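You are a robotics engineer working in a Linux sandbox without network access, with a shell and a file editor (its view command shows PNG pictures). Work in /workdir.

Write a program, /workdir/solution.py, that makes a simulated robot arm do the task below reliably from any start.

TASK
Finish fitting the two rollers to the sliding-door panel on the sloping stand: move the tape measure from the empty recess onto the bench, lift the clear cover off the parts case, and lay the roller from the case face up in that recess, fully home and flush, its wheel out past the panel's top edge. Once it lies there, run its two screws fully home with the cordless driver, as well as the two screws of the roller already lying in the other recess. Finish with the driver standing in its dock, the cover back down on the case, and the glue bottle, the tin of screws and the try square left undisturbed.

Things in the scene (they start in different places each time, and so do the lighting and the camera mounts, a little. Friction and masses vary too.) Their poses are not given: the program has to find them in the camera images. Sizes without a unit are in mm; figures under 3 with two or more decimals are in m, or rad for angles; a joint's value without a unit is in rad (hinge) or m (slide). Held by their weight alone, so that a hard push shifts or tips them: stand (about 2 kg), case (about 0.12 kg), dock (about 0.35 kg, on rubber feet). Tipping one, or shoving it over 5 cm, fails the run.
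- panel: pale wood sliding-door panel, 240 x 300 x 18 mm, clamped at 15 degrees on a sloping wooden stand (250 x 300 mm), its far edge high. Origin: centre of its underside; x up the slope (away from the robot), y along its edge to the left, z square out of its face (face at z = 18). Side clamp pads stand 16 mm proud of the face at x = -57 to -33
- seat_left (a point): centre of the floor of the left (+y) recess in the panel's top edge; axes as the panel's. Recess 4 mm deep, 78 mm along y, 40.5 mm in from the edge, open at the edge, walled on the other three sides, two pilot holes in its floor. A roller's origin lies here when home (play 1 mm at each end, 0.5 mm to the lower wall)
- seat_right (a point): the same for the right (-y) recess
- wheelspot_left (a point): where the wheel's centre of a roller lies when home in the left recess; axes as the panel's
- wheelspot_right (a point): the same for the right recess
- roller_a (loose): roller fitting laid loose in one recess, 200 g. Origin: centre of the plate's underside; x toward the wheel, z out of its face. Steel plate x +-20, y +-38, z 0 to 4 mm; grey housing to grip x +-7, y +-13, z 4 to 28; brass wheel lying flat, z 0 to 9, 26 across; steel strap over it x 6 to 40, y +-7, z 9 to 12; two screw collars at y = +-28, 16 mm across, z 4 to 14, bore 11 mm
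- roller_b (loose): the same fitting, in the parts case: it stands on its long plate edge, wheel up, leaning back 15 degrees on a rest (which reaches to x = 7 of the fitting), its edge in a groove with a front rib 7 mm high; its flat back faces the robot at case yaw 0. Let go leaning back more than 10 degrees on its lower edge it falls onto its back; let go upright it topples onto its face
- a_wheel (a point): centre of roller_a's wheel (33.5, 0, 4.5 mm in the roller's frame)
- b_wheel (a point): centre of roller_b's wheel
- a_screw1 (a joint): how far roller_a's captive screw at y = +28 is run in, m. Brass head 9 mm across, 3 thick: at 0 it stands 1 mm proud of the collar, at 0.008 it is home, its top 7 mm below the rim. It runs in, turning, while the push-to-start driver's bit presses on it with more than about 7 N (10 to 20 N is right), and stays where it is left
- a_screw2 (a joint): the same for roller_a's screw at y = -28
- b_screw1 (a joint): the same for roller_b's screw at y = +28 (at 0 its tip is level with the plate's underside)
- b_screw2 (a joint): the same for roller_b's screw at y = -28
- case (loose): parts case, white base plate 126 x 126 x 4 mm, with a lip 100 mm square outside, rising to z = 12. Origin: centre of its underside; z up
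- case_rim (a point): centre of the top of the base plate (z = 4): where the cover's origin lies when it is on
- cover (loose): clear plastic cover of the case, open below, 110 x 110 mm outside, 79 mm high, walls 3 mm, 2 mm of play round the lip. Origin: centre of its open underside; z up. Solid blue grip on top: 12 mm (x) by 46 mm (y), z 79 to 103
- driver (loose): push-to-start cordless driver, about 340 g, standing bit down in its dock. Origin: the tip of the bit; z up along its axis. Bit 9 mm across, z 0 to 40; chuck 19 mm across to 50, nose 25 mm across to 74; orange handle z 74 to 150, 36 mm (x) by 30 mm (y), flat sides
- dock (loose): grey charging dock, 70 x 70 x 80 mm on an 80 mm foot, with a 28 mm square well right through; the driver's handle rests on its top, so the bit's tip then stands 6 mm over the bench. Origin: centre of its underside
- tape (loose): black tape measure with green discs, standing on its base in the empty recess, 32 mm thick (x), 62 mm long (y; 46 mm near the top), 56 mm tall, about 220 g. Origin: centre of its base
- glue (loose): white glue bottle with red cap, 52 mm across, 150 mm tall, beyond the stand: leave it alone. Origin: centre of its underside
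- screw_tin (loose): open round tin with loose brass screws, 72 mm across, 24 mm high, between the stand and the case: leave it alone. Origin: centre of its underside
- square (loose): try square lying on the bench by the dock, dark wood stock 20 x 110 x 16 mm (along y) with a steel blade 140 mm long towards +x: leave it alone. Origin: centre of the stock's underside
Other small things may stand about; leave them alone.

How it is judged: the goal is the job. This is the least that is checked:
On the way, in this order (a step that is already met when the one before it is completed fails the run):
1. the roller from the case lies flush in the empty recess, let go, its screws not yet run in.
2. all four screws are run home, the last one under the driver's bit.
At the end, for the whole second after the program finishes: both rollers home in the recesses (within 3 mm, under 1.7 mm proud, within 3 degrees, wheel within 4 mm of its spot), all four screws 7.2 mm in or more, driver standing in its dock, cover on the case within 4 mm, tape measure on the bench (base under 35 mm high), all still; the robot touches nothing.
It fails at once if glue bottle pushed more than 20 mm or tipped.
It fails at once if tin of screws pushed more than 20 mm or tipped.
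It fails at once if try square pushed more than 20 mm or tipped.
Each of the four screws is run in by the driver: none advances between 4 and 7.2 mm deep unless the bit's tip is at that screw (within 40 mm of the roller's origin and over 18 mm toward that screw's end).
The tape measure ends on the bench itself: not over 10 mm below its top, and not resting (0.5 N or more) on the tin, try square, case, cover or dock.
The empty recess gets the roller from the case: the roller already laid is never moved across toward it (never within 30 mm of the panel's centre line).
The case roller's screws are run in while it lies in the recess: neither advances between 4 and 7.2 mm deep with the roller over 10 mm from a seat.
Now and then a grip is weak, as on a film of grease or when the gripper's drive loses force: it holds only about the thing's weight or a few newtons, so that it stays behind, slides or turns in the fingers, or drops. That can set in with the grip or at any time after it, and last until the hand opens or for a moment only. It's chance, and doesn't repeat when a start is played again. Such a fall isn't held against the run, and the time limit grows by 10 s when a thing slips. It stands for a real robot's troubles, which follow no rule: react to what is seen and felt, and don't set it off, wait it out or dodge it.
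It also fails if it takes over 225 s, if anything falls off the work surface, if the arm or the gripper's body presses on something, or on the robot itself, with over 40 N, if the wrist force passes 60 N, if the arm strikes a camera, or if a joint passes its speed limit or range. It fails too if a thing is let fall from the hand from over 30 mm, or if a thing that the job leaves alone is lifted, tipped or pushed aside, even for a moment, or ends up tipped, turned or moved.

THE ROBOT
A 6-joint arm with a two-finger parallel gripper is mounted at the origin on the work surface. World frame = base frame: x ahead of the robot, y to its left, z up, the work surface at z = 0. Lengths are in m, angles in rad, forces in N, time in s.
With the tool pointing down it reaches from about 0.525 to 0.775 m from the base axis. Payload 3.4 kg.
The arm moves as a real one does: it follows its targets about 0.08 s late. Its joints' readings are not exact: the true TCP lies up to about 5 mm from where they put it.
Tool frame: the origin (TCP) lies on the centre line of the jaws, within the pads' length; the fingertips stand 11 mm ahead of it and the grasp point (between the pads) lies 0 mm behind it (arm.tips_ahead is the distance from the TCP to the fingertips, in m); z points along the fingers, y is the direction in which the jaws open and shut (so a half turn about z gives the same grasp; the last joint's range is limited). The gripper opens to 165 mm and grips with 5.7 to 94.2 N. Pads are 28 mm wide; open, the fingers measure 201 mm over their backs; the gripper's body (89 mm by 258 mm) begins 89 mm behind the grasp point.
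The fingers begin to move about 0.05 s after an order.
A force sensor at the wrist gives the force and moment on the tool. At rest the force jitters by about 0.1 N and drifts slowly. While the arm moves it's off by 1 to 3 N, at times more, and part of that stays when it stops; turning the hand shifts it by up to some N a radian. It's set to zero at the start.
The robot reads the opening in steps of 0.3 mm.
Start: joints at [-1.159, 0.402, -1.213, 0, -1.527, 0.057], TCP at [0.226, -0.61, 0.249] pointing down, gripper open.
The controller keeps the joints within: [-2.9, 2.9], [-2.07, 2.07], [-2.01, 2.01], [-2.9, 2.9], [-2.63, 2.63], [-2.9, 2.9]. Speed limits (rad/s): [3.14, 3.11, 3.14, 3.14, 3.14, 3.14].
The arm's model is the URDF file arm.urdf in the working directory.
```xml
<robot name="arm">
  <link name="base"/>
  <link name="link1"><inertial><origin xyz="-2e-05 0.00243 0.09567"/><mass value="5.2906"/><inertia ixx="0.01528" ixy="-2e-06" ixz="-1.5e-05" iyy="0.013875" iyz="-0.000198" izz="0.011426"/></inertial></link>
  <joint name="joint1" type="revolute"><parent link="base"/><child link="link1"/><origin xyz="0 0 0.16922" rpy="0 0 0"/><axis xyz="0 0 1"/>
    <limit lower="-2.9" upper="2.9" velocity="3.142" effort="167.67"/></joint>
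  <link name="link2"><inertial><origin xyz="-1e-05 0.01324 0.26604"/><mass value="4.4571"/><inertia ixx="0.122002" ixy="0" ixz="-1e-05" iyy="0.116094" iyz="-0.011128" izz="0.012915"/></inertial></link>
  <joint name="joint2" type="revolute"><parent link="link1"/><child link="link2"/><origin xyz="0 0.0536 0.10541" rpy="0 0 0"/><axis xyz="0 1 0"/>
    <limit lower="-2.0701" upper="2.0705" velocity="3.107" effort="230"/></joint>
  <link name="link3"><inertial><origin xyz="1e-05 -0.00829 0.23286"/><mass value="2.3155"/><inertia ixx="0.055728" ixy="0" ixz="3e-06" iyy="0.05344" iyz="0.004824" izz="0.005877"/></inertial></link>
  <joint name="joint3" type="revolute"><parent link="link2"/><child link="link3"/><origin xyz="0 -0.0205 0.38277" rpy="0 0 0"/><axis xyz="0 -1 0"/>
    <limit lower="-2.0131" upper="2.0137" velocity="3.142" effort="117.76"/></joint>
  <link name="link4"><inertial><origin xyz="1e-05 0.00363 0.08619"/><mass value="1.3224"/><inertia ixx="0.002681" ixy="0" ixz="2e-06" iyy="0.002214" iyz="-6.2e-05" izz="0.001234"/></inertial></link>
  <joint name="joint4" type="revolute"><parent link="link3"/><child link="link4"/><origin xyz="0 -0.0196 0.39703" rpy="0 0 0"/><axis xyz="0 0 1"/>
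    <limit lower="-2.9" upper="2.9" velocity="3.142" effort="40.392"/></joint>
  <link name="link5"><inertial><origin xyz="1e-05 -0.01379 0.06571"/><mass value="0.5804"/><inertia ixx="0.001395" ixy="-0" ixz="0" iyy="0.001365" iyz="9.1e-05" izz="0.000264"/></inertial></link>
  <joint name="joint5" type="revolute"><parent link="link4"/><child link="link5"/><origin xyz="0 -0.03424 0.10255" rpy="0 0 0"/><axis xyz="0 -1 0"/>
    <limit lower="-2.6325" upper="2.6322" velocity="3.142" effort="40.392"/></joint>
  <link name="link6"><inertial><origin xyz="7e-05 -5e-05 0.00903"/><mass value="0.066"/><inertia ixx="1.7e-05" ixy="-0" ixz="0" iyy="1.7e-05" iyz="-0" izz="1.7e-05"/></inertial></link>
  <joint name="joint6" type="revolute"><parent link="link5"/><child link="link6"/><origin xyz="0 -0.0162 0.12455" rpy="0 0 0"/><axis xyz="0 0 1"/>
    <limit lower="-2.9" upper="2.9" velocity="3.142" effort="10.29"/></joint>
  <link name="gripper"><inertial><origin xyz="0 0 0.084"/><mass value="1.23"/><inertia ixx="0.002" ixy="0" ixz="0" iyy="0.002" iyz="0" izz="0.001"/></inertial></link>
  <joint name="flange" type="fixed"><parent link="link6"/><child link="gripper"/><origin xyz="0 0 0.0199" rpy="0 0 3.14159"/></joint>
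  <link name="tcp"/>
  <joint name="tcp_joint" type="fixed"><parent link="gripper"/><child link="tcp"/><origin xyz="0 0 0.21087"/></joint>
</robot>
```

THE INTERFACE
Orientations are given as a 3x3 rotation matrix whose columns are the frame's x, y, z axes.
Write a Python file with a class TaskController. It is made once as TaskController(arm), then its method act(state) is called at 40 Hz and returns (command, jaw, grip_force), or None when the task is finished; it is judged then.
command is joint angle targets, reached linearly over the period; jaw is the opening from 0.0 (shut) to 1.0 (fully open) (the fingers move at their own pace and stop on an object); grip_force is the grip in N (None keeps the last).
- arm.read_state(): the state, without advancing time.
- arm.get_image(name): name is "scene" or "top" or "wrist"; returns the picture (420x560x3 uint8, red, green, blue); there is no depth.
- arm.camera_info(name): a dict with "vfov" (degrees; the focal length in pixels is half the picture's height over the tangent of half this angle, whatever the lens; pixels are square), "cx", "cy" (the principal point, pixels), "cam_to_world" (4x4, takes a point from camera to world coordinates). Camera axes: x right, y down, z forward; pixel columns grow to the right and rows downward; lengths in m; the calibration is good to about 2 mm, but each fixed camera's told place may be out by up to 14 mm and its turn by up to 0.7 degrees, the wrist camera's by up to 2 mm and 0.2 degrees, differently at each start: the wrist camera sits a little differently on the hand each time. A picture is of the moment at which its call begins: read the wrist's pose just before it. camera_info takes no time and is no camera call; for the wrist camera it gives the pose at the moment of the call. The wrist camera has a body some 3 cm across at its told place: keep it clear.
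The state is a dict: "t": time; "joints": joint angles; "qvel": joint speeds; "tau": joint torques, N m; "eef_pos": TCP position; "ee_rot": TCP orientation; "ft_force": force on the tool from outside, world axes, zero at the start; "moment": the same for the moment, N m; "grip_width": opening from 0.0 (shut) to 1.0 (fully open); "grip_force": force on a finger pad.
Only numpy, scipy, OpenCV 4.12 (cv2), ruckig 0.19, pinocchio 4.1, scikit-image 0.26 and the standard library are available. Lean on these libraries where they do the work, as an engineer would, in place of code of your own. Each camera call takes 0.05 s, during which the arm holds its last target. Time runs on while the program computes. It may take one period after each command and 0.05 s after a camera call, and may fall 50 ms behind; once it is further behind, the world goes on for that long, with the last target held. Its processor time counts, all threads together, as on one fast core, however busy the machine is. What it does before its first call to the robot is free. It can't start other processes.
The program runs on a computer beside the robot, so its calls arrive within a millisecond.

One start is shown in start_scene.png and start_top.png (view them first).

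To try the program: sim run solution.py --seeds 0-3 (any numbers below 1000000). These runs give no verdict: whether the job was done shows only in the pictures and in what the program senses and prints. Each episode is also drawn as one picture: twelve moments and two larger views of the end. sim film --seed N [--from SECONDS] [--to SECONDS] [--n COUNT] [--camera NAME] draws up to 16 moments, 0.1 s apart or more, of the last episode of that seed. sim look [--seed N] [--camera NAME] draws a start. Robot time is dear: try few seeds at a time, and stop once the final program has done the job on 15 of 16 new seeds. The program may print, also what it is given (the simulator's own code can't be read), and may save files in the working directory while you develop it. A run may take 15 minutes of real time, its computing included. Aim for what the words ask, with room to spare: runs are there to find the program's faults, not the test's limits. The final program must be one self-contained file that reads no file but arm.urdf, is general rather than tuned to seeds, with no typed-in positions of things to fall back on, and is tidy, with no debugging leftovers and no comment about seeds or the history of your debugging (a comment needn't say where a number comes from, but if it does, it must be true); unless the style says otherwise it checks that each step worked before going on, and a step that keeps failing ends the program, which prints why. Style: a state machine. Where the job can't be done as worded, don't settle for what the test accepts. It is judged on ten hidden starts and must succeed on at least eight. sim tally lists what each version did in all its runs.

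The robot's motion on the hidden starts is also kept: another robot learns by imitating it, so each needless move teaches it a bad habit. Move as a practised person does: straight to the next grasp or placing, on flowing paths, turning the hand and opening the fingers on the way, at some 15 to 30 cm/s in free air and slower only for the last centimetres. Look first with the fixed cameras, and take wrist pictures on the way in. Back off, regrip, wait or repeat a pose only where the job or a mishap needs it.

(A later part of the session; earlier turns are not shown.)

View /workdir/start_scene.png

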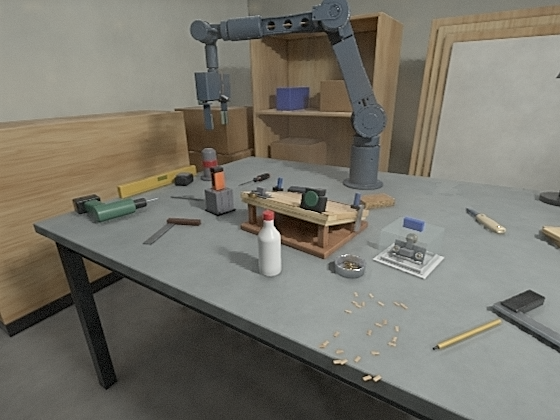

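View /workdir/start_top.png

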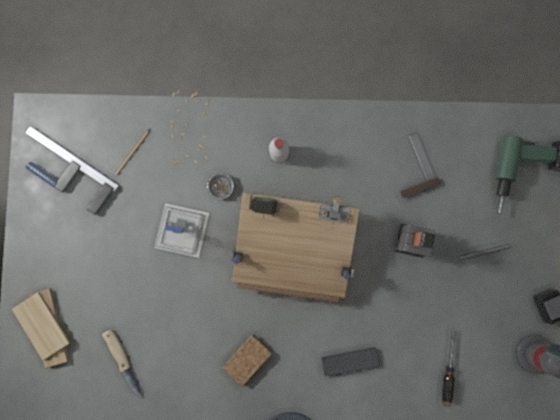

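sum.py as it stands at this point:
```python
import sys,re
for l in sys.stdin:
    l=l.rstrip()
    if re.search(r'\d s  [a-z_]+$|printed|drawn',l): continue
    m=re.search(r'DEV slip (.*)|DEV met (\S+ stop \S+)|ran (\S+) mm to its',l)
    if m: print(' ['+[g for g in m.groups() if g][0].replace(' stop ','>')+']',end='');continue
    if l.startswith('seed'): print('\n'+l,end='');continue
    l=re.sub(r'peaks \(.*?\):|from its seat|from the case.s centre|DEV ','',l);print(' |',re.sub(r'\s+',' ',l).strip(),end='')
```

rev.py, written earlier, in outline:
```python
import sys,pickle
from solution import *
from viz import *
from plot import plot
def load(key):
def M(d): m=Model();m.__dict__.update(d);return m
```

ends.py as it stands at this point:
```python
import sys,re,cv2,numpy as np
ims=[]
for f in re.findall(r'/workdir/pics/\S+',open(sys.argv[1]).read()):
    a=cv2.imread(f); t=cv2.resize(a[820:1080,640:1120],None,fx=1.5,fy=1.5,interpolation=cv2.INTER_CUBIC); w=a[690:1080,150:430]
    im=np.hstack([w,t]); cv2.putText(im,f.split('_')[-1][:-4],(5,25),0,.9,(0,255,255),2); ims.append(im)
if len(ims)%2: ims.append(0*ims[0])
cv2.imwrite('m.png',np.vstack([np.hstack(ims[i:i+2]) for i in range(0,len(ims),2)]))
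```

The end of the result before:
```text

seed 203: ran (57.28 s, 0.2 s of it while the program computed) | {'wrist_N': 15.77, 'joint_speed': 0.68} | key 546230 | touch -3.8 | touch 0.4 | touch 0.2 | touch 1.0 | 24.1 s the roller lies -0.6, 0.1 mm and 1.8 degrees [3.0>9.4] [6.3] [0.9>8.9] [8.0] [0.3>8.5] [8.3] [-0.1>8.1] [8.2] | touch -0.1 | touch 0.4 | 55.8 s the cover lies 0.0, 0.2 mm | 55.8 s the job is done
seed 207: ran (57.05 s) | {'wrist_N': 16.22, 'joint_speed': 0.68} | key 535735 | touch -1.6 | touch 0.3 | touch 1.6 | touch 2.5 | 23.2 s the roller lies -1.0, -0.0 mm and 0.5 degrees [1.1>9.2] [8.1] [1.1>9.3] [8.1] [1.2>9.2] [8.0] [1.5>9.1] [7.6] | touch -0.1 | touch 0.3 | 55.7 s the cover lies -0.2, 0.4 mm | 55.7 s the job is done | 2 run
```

```bash
cd /workdir; md5sum solution.py; sim run solution.py --seeds 300-307 > f4.txt; python3 sum.py < f4.txt; python3 ends.py f4.txt
```

View /workdir/m.png

```text
0d69832cc36ec84d61393a8c0bc7a577  solution.py

seed 300: ran (60.08 s, 0.06 s of it while the program computed) | {'wrist_N': 18.88, 'joint_speed': 0.67} | 24.5 s the roller lies -0.9, 0.9 mm and 1.3 degrees [7.6] [8.1] [8.3] [8.1] | 52.6 s the grip on the cover has gone weak | 53.6 s the grip on the cover has gone weak | 54.5 s the grip on the cover has gone weak | 58.7 s the cover lies -1.1, -0.2 mm | 58.7 s the job is done
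seed 301: ran (57.58 s, 0.08 s of it while the program computed) | {'wrist_N': 16.64, 'joint_speed': 0.66} | 24.3 s the roller lies -1.0, 0.2 mm and 0.4 degrees [6.7] [8.1] [8.1] [8.2] | 56.2 s the cover lies 0.5, -0.1 mm | 56.2 s the job is done
seed 302: ran (57.59 s, 0.12 s of it while the program computed) | {'wrist_N': 18.62, 'joint_speed': 0.67} | 20.3 s the roller stands 4.6 mm proud | 23.9 s the roller lies -0.8, -1.1 mm and 0.9 degrees [8.2] [8.2] [8.1] [6.5] | 56.2 s the cover lies 0.4, 0.1 mm | 56.2 s the job is done
seed 303: ran (59.57 s, 0.12 s of it while the program computed) | {'wrist_N': 20.07, 'joint_speed': 0.66} | 10.1 s the grip on the cover has gone weak | 11.0 s the grip on the cover has gone weak | 25.4 s the roller lies -1.1, -1.0 mm and 0.8 degrees [8.2] [8.3] [7.1] [8.1] | 58.2 s the cover lies 0.1, -0.2 mm | 58.2 s the job is done
seed 304: ran (57.16 s, 0.06 s of it while the program computed) | {'wrist_N': 16.63, 'joint_speed': 0.67} | 23.4 s the roller lies -0.4, -1.0 mm and 0.6 degrees [8.3] [8.1] [7.7] [7.8] | 55.8 s the cover lies 0.3, 0.6 mm | 55.8 s the job is done
seed 305: ran (57.88 s) | {'wrist_N': 17.4, 'joint_speed': 0.67} | 24.0 s the roller lies -1.3, 0.2 mm and 1.4 degrees | 30.0 s the driver has slipped -2.8 mm and -1.5 degrees [7.6] | 33.1 s the driver has slipped -2.7 mm and -1.1 degrees | 35.4 s screw 2 stopped after 7.3 mm | 36.0 s the driver has slipped -2.6 mm and -1.1 degrees | 36.8 s screw 2 stopped after 0.7 mm | 37.4 s the driver has slipped -2.9 mm and -1.3 degrees [7.3] | 40.1 s the driver has slipped -3.0 mm and -1.3 degrees [6.1] | 42.8 s the driver has slipped -2.7 mm and -1.2 degrees [6.0] | 46.2 s the driver has slipped -3.2 mm and -2.0 degrees | 56.5 s the cover lies -0.1, -0.0 mm | 56.5 s the job is done
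seed 306: ran (56.35 s) | {'wrist_N': 14.56, 'joint_speed': 0.67} | 23.6 s the roller lies -2.9, -1.0 mm and 1.0 degrees [8.1] [8.1] [7.3] [7.9] | 55.0 s the cover lies -0.1, -0.4 mm | 55.0 s the job is done
seed 307: ran (56.99 s, 0.07 s of it while the program computed) | {'wrist_N': 15.89, 'joint_speed': 0.66} | 24.0 s the roller lies -0.8, 0.5 mm and 0.7 degrees [8.1] [8.1] [6.7] [6.8] | 55.6 s the cover lies 0.2, -0.0 mm | 55.6 s the job is done | 8 run
```

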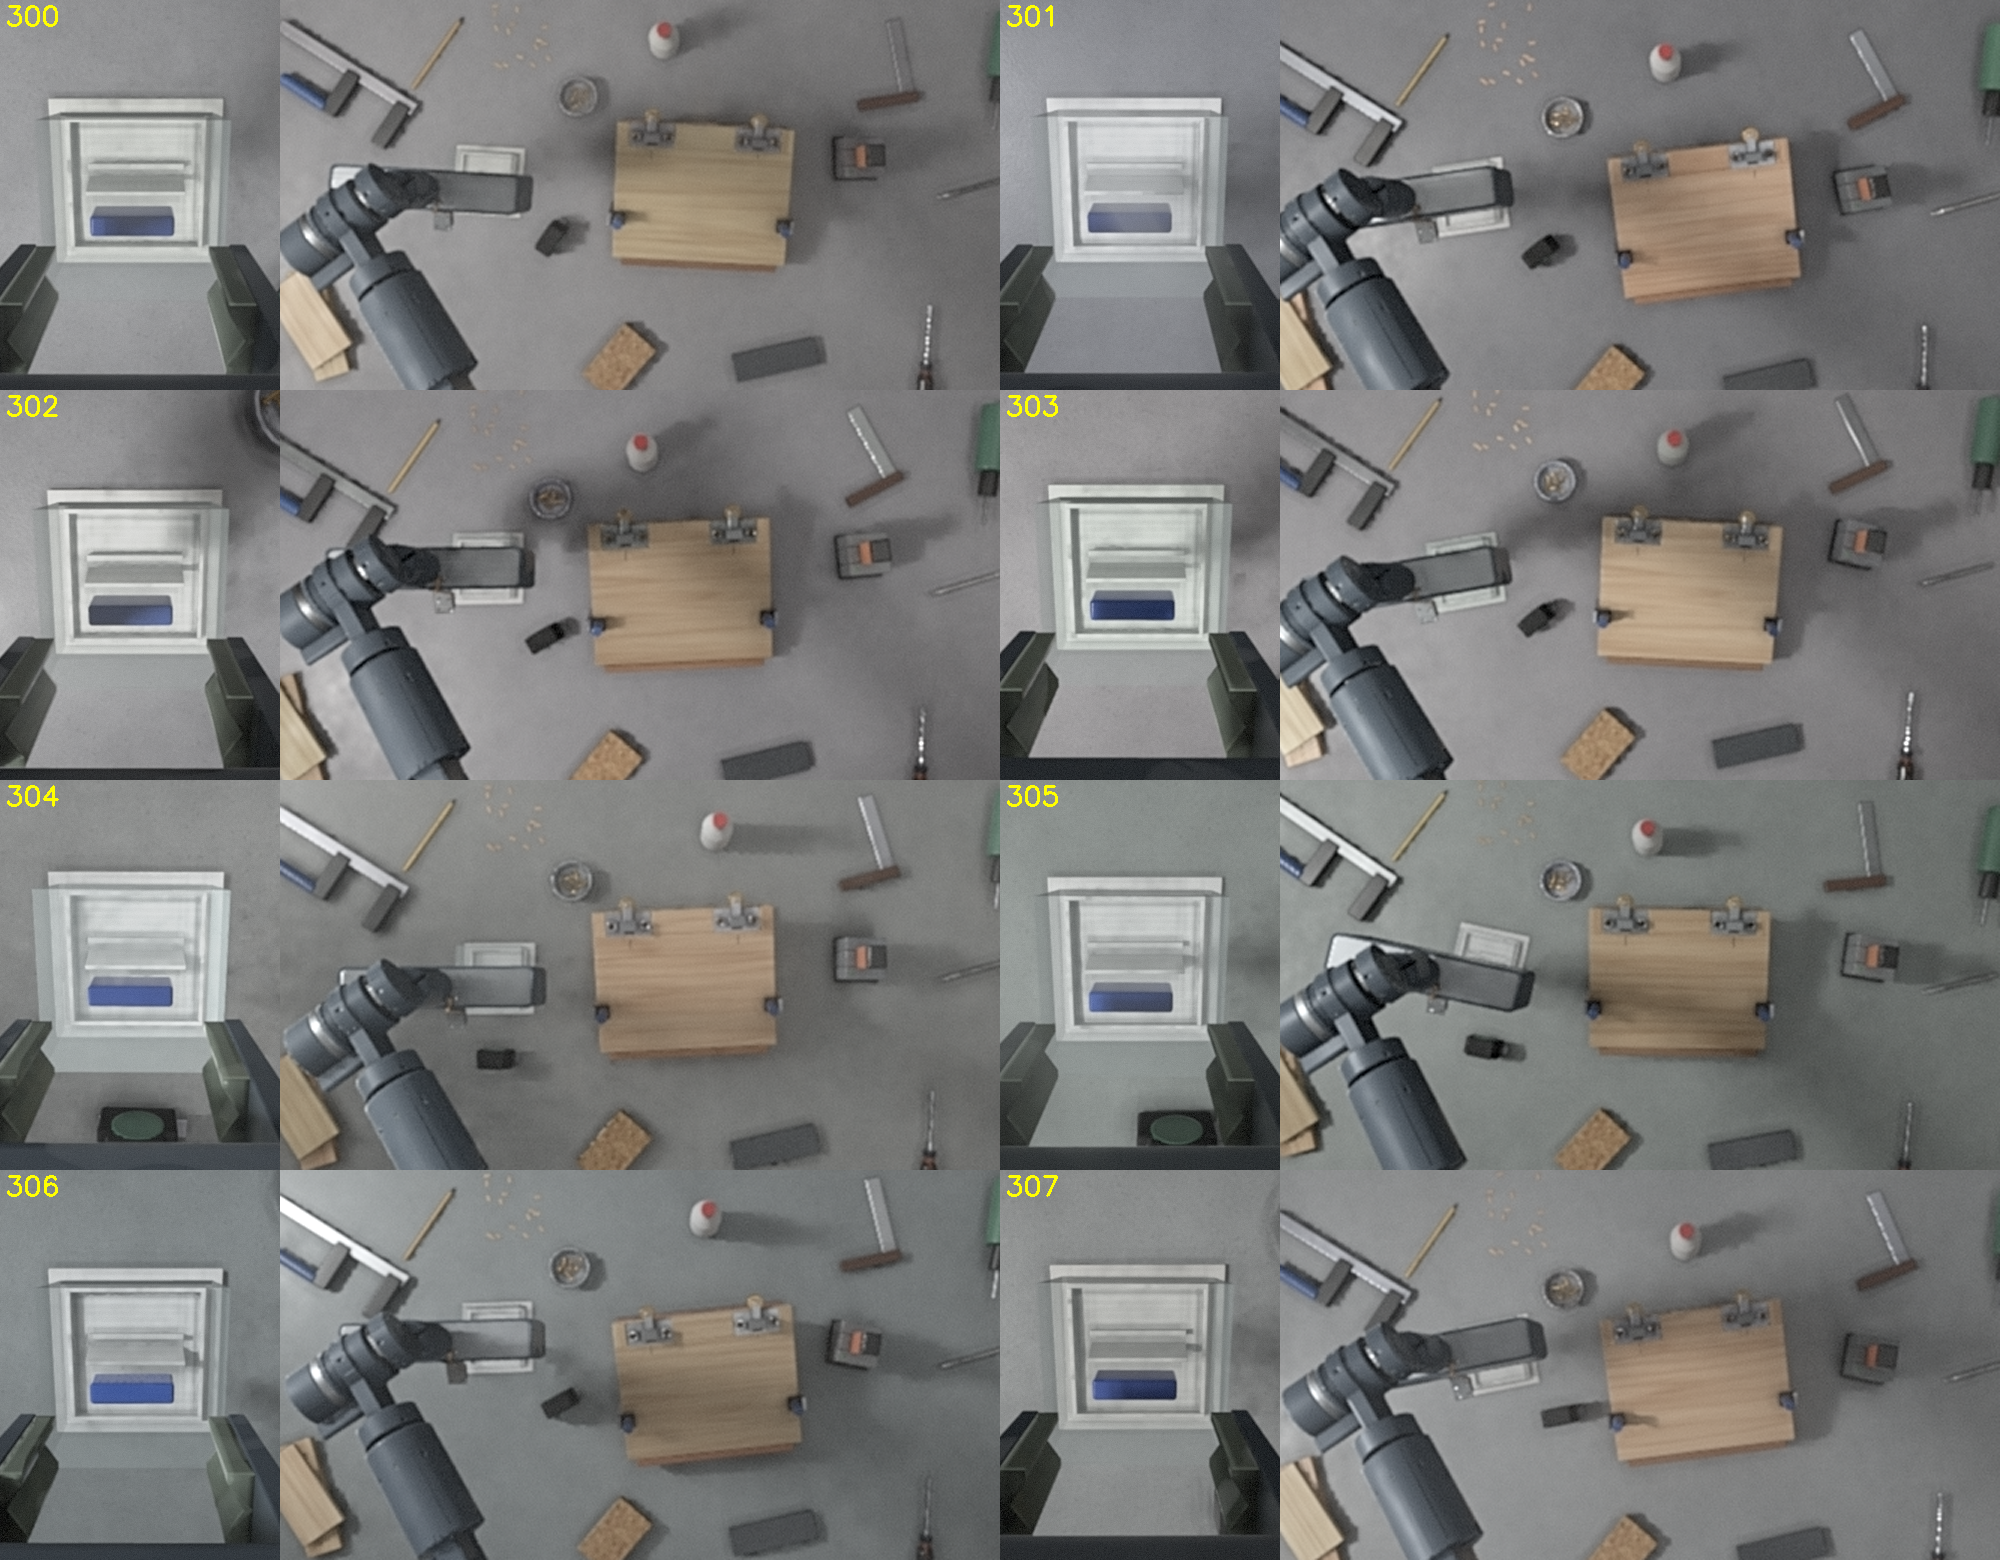

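```bash
cd /workdir; cat > t10.py <<'E'
from rev import *
import glob
for f in sorted(glob.glob('d/r*[0-9].pkl')):
    views,fits,tr,msgs=pickle.load(open(f,'rb'))
    for t,m in msgs:
        if 'gone weak' in m:
            w=[s for s in tr if t-.45<s['t']<t+.35]; print(f,m[16:24],[int(s['grip_force']) for s in w],sorted({round(s['grip_width']*165,1) for s in w})[:3])
E
python3 t10.py; sim run dev.py --seeds 305 > o7.txt; python3 sum.py < o7.txt; K=$(grep -m1 key o7.txt | awk '{print $2}'); cat > t11.py <<'E'
from rev import *
views,fits,tr,msgs=load(sys.argv[1]);ims=[]
for x in views:
    if x[0]=='wrist' and abs(x[4]['grip_width']*165-30)<1.5:
        v=mkview(x);s=driver_slip(v,v.H);print(round(v.t,1),s.round(1))
        c=lambda a:cv2.resize(a[190:350,200:330],None,fx=3,fy=3,interpolation=cv2.INTER_CUBIC)
        ims.append(np.vstack([c(x[1][...,::-1]),c(cv2.cvtColor((v.colours()['orange']*255).astype(np.uint8),cv2.COLOR_GRAY2BGR))]))
cv2.imwrite('m.png',np.hstack(ims[:4]+ims[-1:]))
E
echo; python3 t11.py $K
```

View /workdir/m.png

```text
d/r523481.pkl e cover  [0, 0, 0, 0, 0, 15, 15, 14, 50, 50, 50, 49, 50, 50, 50, 50, 29, 20, 18, 17, 17, 17, 17, 17, 17, 17, 17, 17, 17, 0, 0] [45.6, 45.9, 46.5]
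d/r523997.pkl e tape m [0, 0, 0, 0, 0, 0, 0, 0, 11, 14, 14, 49, 49, 49, 49, 49, 37, 17, 12, 11, 10, 10, 10, 10, 10, 10, 10, 10, 10, 0, 0] [61.6, 61.8, 63.6]
d/r531494.pkl e cover  [0, 0, 0, 0, 3, 14, 14, 14, 50, 49, 49, 49, 49, 34, 27, 25, 25, 24, 24, 24, 24, 24, 24, 24, 24, 24, 24, 24, 24, 0, 0] [45.6, 45.9, 46.5]
d/r531494.pkl e cover  [0, 0, 0, 0, 0, 0, 0, 0, 15, 14, 14, 50, 49, 49, 49, 49, 28, 11, 7, 6, 6, 6, 6, 6, 6, 6, 6, 6, 6, 0, 0] [45.6, 45.9, 47.7]
d/r531494.pkl e roller [0, 0, 0, 0, 0, 0, 0, 0, 15, 15, 15, 90, 90, 90, 90, 89, 50, 21, 10, 8, 7, 7, 7, 7, 7, 7, 7, 7, 7, 0, 0] [24.4, 24.7, 25.3]
d/r541206.pkl e cover  [0, 0, 0, 0, 0, 0, 0, 3, 15, 15, 15, 50, 50, 50, 50, 50, 28, 17, 14, 13, 13, 13, 13, 13, 13, 13, 13, 13, 13, 0, 0] [45.6, 45.9, 46.5]
d/r542207.pkl e roller [0, 0, 0, 0, 15, 14, 14, 90, 90, 90, 89, 89, 89, 89, 89, 89, 52, 35, 30, 29, 28, 28, 28, 28, 28, 28, 28, 28, 28, 0, 0] [24.7, 25.0, 25.3]
d/r546037.pkl e cover  [0, 0, 0, 0, 0, 0, 0, 0, 15, 15, 14, 50, 49, 50, 50, 50, 30, 22, 20, 19, 19, 19, 19, 18, 18, 18, 18, 18, 18, 0, 0] [45.6, 45.9, 46.5]

seed 305: ran (58.41 s, 0.23 s of it while the program computed) | {'wrist_N': 17.52, 'joint_speed': 0.67} | key 541186 | touch -0.8 | touch 0.3 | touch -1.3 | touch -2.4 | 24.2 s the roller lies -1.1, -0.1 mm and 1.1 degrees [2.2>10.3] [8.1] [2.0>10.2] [8.1] [2.6>9.5] [6.9] [2.8>9.5] [6.7] | touch -0.2 | touch 0.4 | 57.0 s the cover lies 0.1, -0.1 mm | 57.0 s the job is done | 1 run
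27.4 [ 1.  -0.8]
30.2 [ 1.3 -0.2]
34.3 [ 0.6 -0.4]
38.3 [ 0.7 -0.2]
41.9 [ 0.6 -0.5]
46.3 [ 0.3 -1.3]
```

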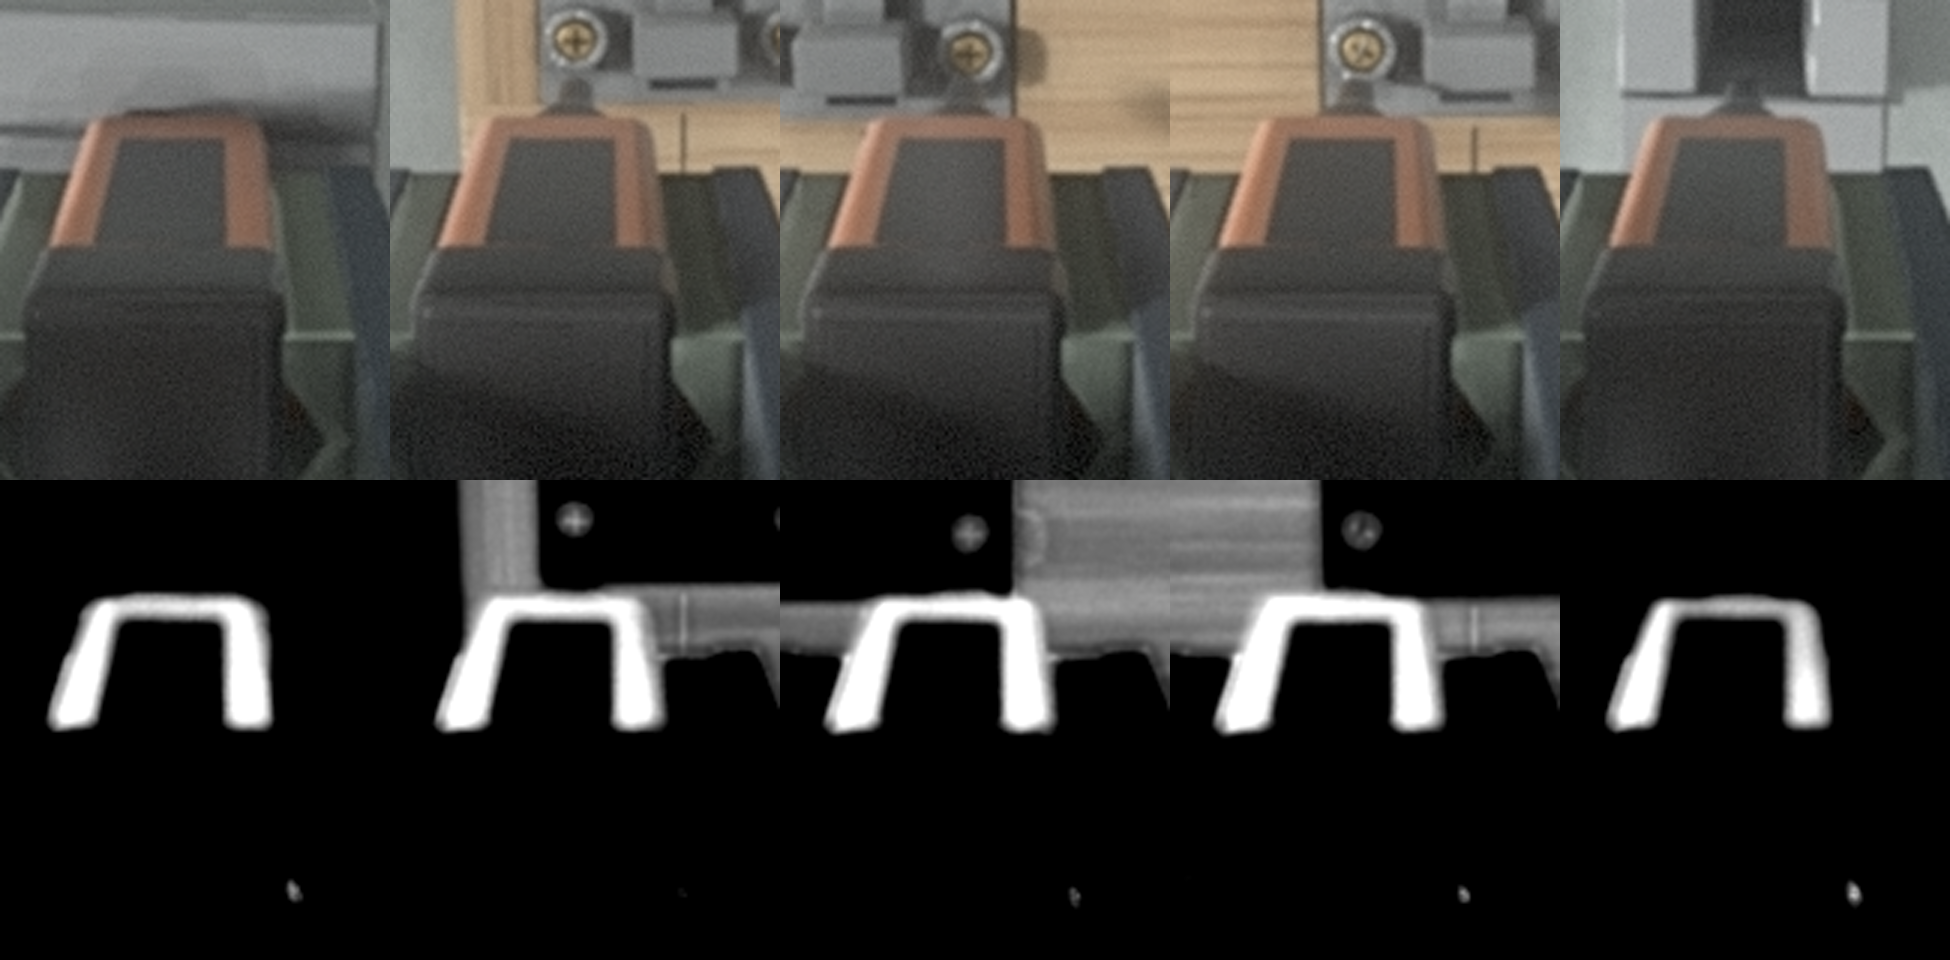

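```bash
cd /workdir; md5sum solution.py; sim run solution.py --seeds 308-315 > f5.txt; python3 sum.py < f5.txt; python3 ends.py f5.txt
```

View /workdir/m.png

```text
0d69832cc36ec84d61393a8c0bc7a577  solution.py

seed 308: ran (58.68 s) | {'wrist_N': 16.51, 'joint_speed': 0.67} | 20.2 s the roller has turned in the fingers | 24.9 s the roller lies -1.1, 0.5 mm and 1.5 degrees [8.0] [7.8] [8.1] [8.2] | 53.0 s the grip on the cover has gone weak | 57.3 s the cover lies 0.4, 0.3 mm | 57.3 s the job is done
seed 309: ran (57.33 s) | {'wrist_N': 16.73, 'joint_speed': 0.68} | 21.1 s the roller stands 2.8 mm proud | 25.2 s the roller lies -1.0, -0.1 mm and 1.7 degrees [7.9] [7.3] [8.3] [8.3] | 56.0 s the cover lies -0.2, -0.5 mm | 56.0 s the job is done
seed 310: ran (57.73 s) | {'wrist_N': 16.34, 'joint_speed': 0.66} | 23.6 s the roller lies -0.6, -1.5 mm and 1.4 degrees [8.3] [8.2] [7.9] [6.3] | 56.4 s the cover lies 0.2, -0.7 mm | 56.4 s the job is done
seed 311: ran (56.45 s) | {'wrist_N': 12.83, 'joint_speed': 0.68} | 23.9 s the roller lies -0.6, -0.3 mm and 0.9 degrees [6.5] [6.9] [8.1] [8.1] | 55.1 s the cover lies 0.2, 0.9 mm | 55.1 s the job is done
seed 312: ran (56.53 s, 0.06 s of it while the program computed) | {'wrist_N': 14.87, 'joint_speed': 0.69} | 23.5 s the roller lies -1.0, 0.1 mm and 1.6 degrees [8.1] [8.1] [7.9] [6.4] | 55.2 s the cover lies 0.5, -0.4 mm | 55.2 s the job is done
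seed 313: ran (65.68 s) | {'wrist_N': 16.13, 'joint_speed': 0.69} | 24.0 s the roller lies -1.2, 0.7 mm and 1.3 degrees | 29.2 s the driver has slipped 7.7 mm and -0.1 degrees | 29.2 s the driver is not firm in the fingers | 31.4 s the driver has slipped 6.7 mm and -0.2 degrees [7.5] [7.3] [8.1] [8.2] | 64.3 s the cover lies 0.6, -0.3 mm | 64.3 s the job is done
seed 314: ran (56.0 s) | {'wrist_N': 14.6, 'joint_speed': 0.67} | 24.2 s the roller lies -0.0, -1.0 mm and 0.8 degrees [6.9] [6.7] [8.1] [8.1] | 54.6 s the cover lies 0.2, -0.4 mm | 54.6 s the job is done
seed 315: ran (56.4 s, 0.05 s of it while the program computed) | {'wrist_N': 15.24, 'joint_speed': 0.66} | 23.9 s the roller lies -1.1, 0.3 mm and 1.7 degrees [6.4] [6.6] [8.2] [8.1] | 55.0 s the cover lies 0.4, -0.3 mm | 55.0 s the job is done | 8 run
```

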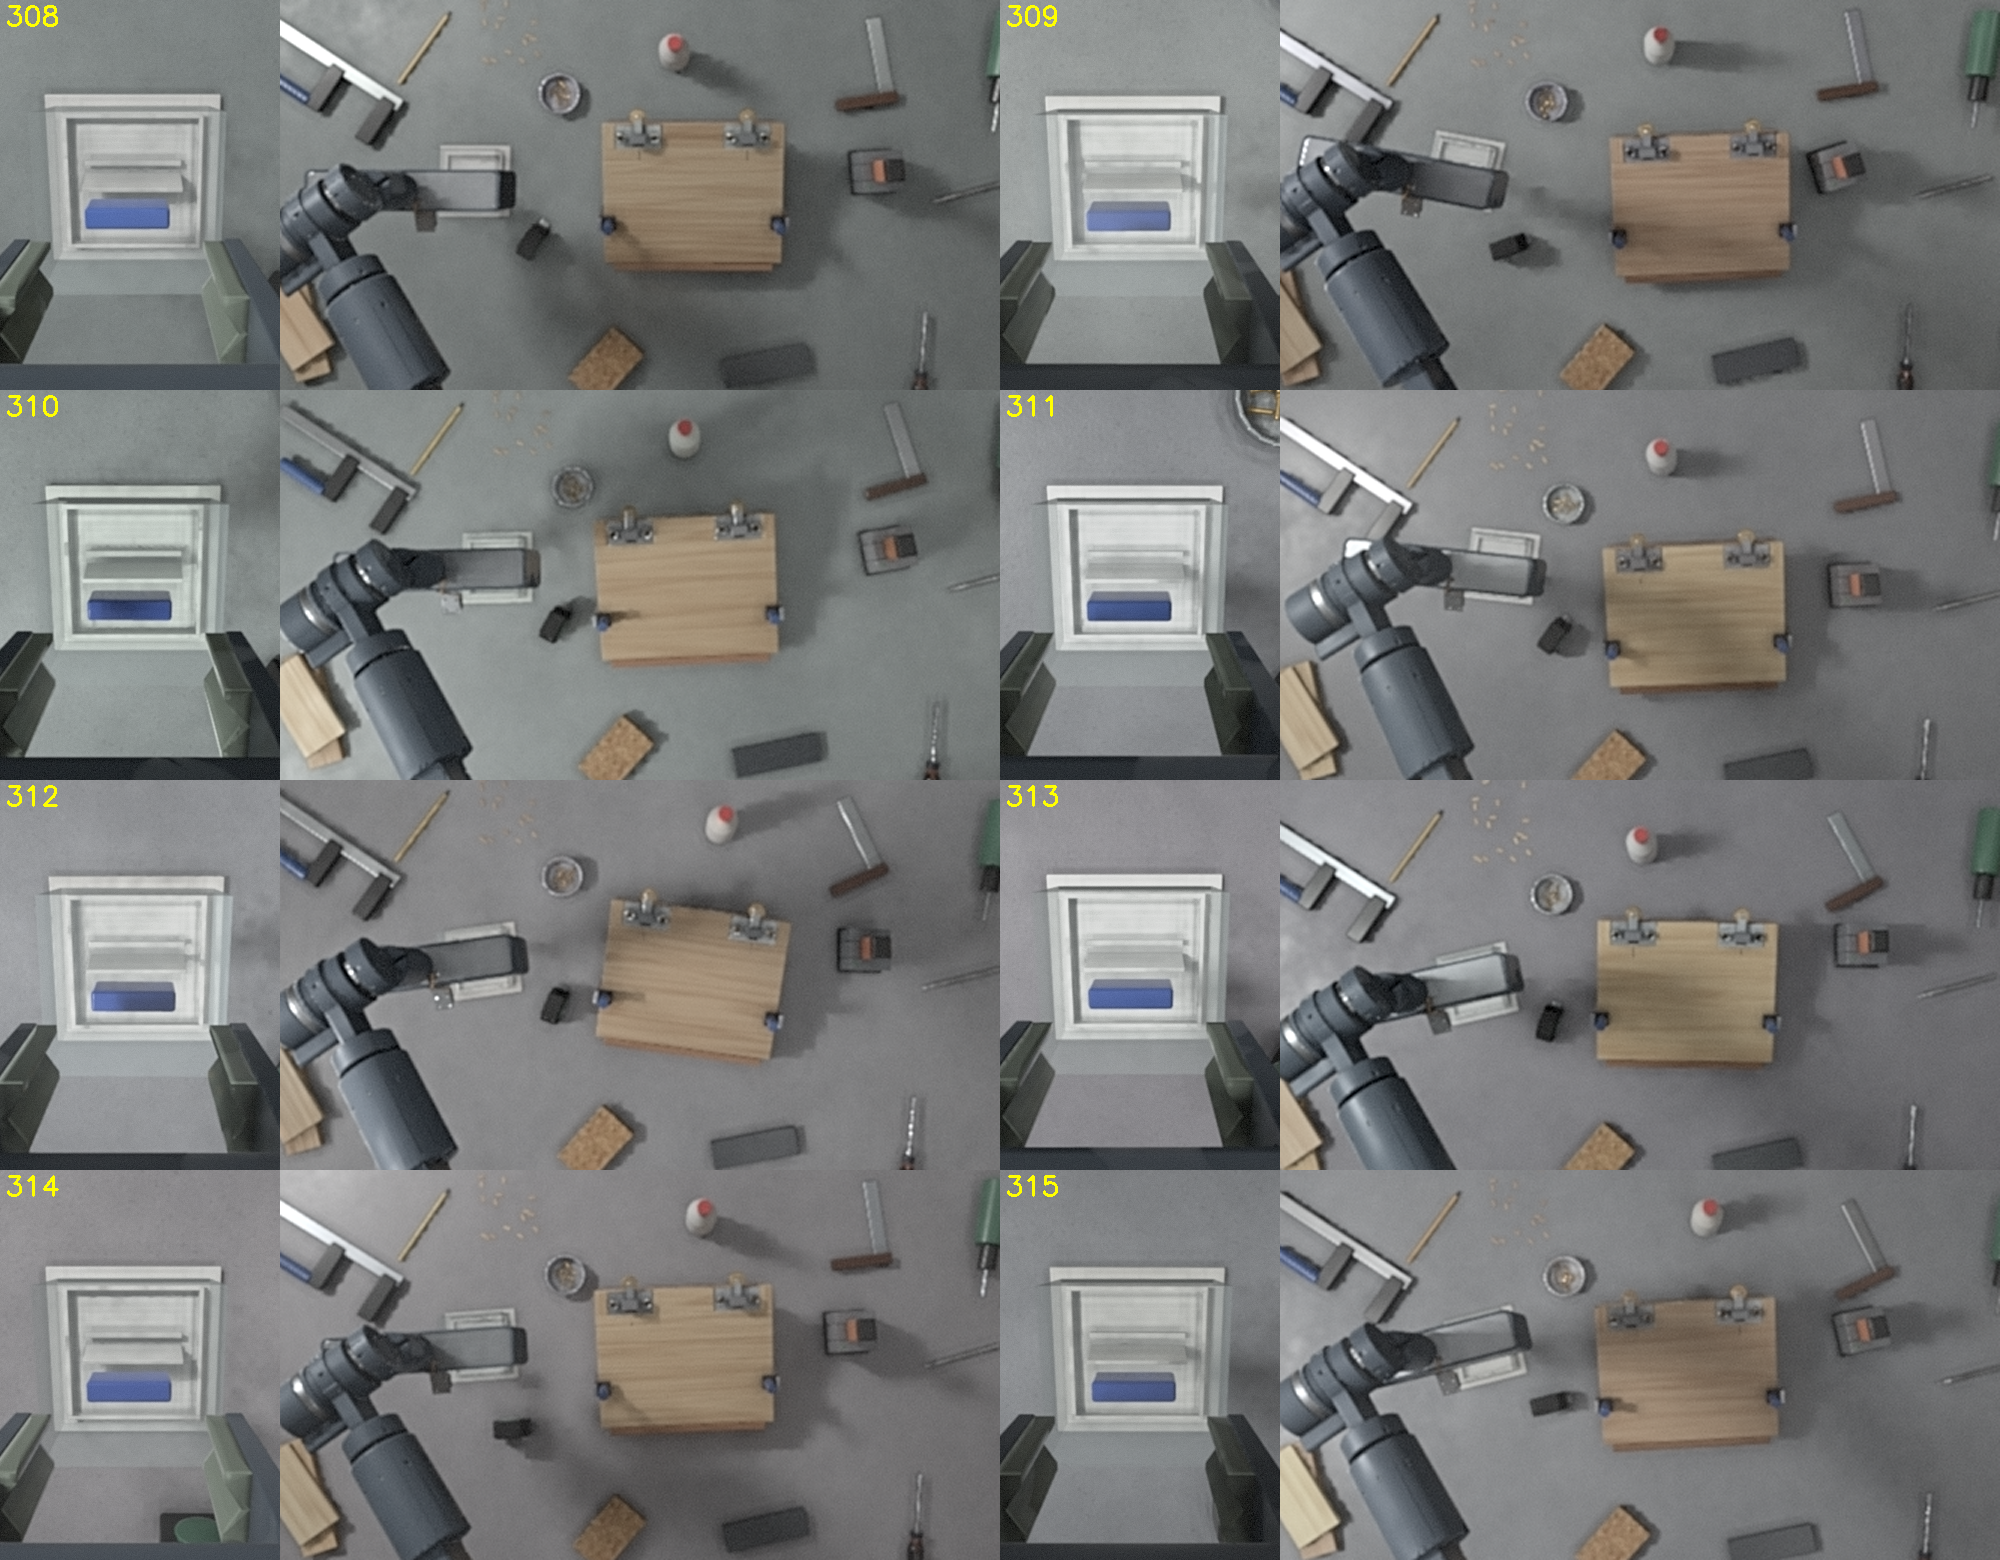

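```bash
cd /workdir; A=$(sim film --seed 306 --from 23.6 --to 23.6 --n 1 --camera wrist | awk '{print $2}'); cp $A m2.png; python3 - <<'E'
import re,cv2,numpy as np
ims=[]
for f in re.findall(r'/workdir/pics/\S+',open('f4.txt').read()+open('f5.txt').read()):
    a=cv2.imread(f); s=cv2.cvtColor(a[85:225,0:300],6); e=cv2.cvtColor(a[535:675,900:1200],6)
    im=cv2.resize(np.dstack([e,e,s]),None,fx=1.65,fy=1.65,interpolation=cv2.INTER_CUBIC); cv2.putText(im,f.split('_')[-1][:-4],(5,220),0,.7,(0,255,255),2); ims.append(im)
cv2.imwrite('m.png',np.vstack([np.hstack(ims[i:i+4]) for i in range(0,16,4)]))
E
sim tally | tail -12; grep -n -i -E "\bdev\b|seed|debug|open\(|pickle" solution.py; md5sum solution.py; wc -l solution.py
```

View /workdir/m.png

View /workdir/m2.png

```text
version 14, dev.py: 4 runs, on seeds 14,19,23-24; peak wrist force 18 N, highest fall 0 mm, largest shift of a thing to be left alone 0 mm
version 15, solution.py: 4 runs, on seeds 100-103; peak wrist force 19 N, highest fall 0 mm, largest shift of a thing to be left alone 0 mm
version 16, solution.py: 8 runs, on seeds 104-111; peak wrist force 18 N, highest fall 0 mm, largest shift of a thing to be left alone 0 mm
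version 17, dev.py: 3 runs, on seeds 103,107,109; peak wrist force 18 N, highest fall 0 mm, largest shift of a thing to be left alone 0 mm
version 18, dev2.py: 1 runs, on seeds 103; peak wrist force 18 N, highest fall 0 mm, largest shift of a thing to be left alone 0 mm
version 19, dev2.py: 1 runs, on seeds 109; peak wrist force 17 N, highest fall 0 mm, largest shift of a thing to be left alone 0 mm
version 20, dev2.py: 1 runs, on seeds 109; peak wrist force 17 N, highest fall 1 mm, largest shift of a thing to be left alone 0 mm
version 21, dev.py: 2 runs, on seeds 103,107; peak wrist force 18 N, highest fall 107 mm, largest shift of a thing to be left alone 0 mm
version 22, dev.py: 3 runs, on seeds 107,203,207; peak wrist force 17 N, highest fall 114 mm, largest shift of a thing to be left alone 0 mm
version 23, solution.py: 8 runs, on seeds 200-207; peak wrist force 17 N, highest fall 2 mm, largest shift of a thing to be left alone 0 mm
version 24, dev.py: 3 runs, on seeds 203,207,305; peak wrist force 18 N, highest fall 0 mm, largest shift of a thing to be left alone 0 mm
version 25, solution.py as it stands: 16 runs, on seeds 300-315; peak wrist force 20 N, highest fall 0 mm, largest shift of a thing to be left alone 0 mm
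0d69832cc36ec84d61393a8c0bc7a577  solution.py
1571 solution.py
```

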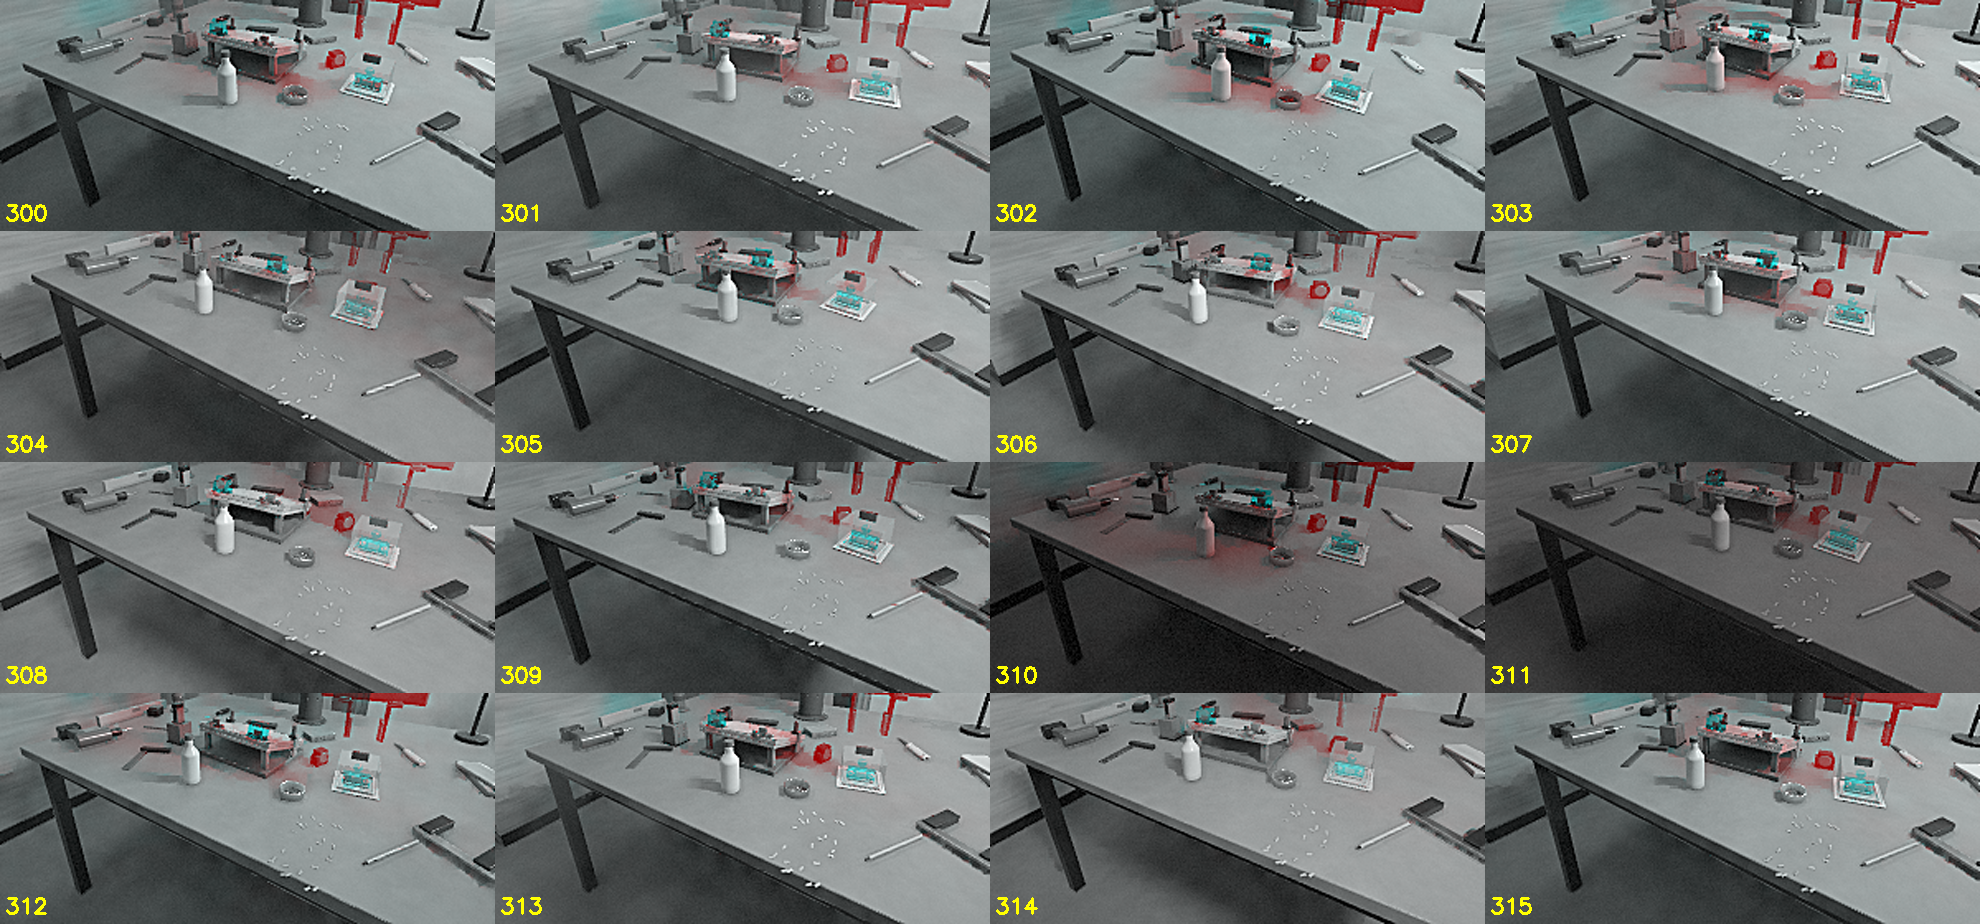

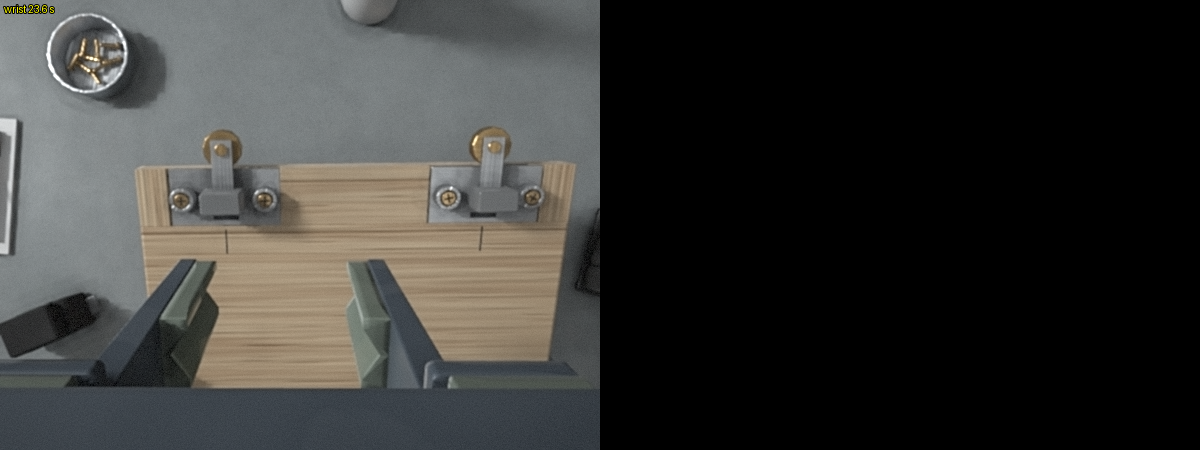

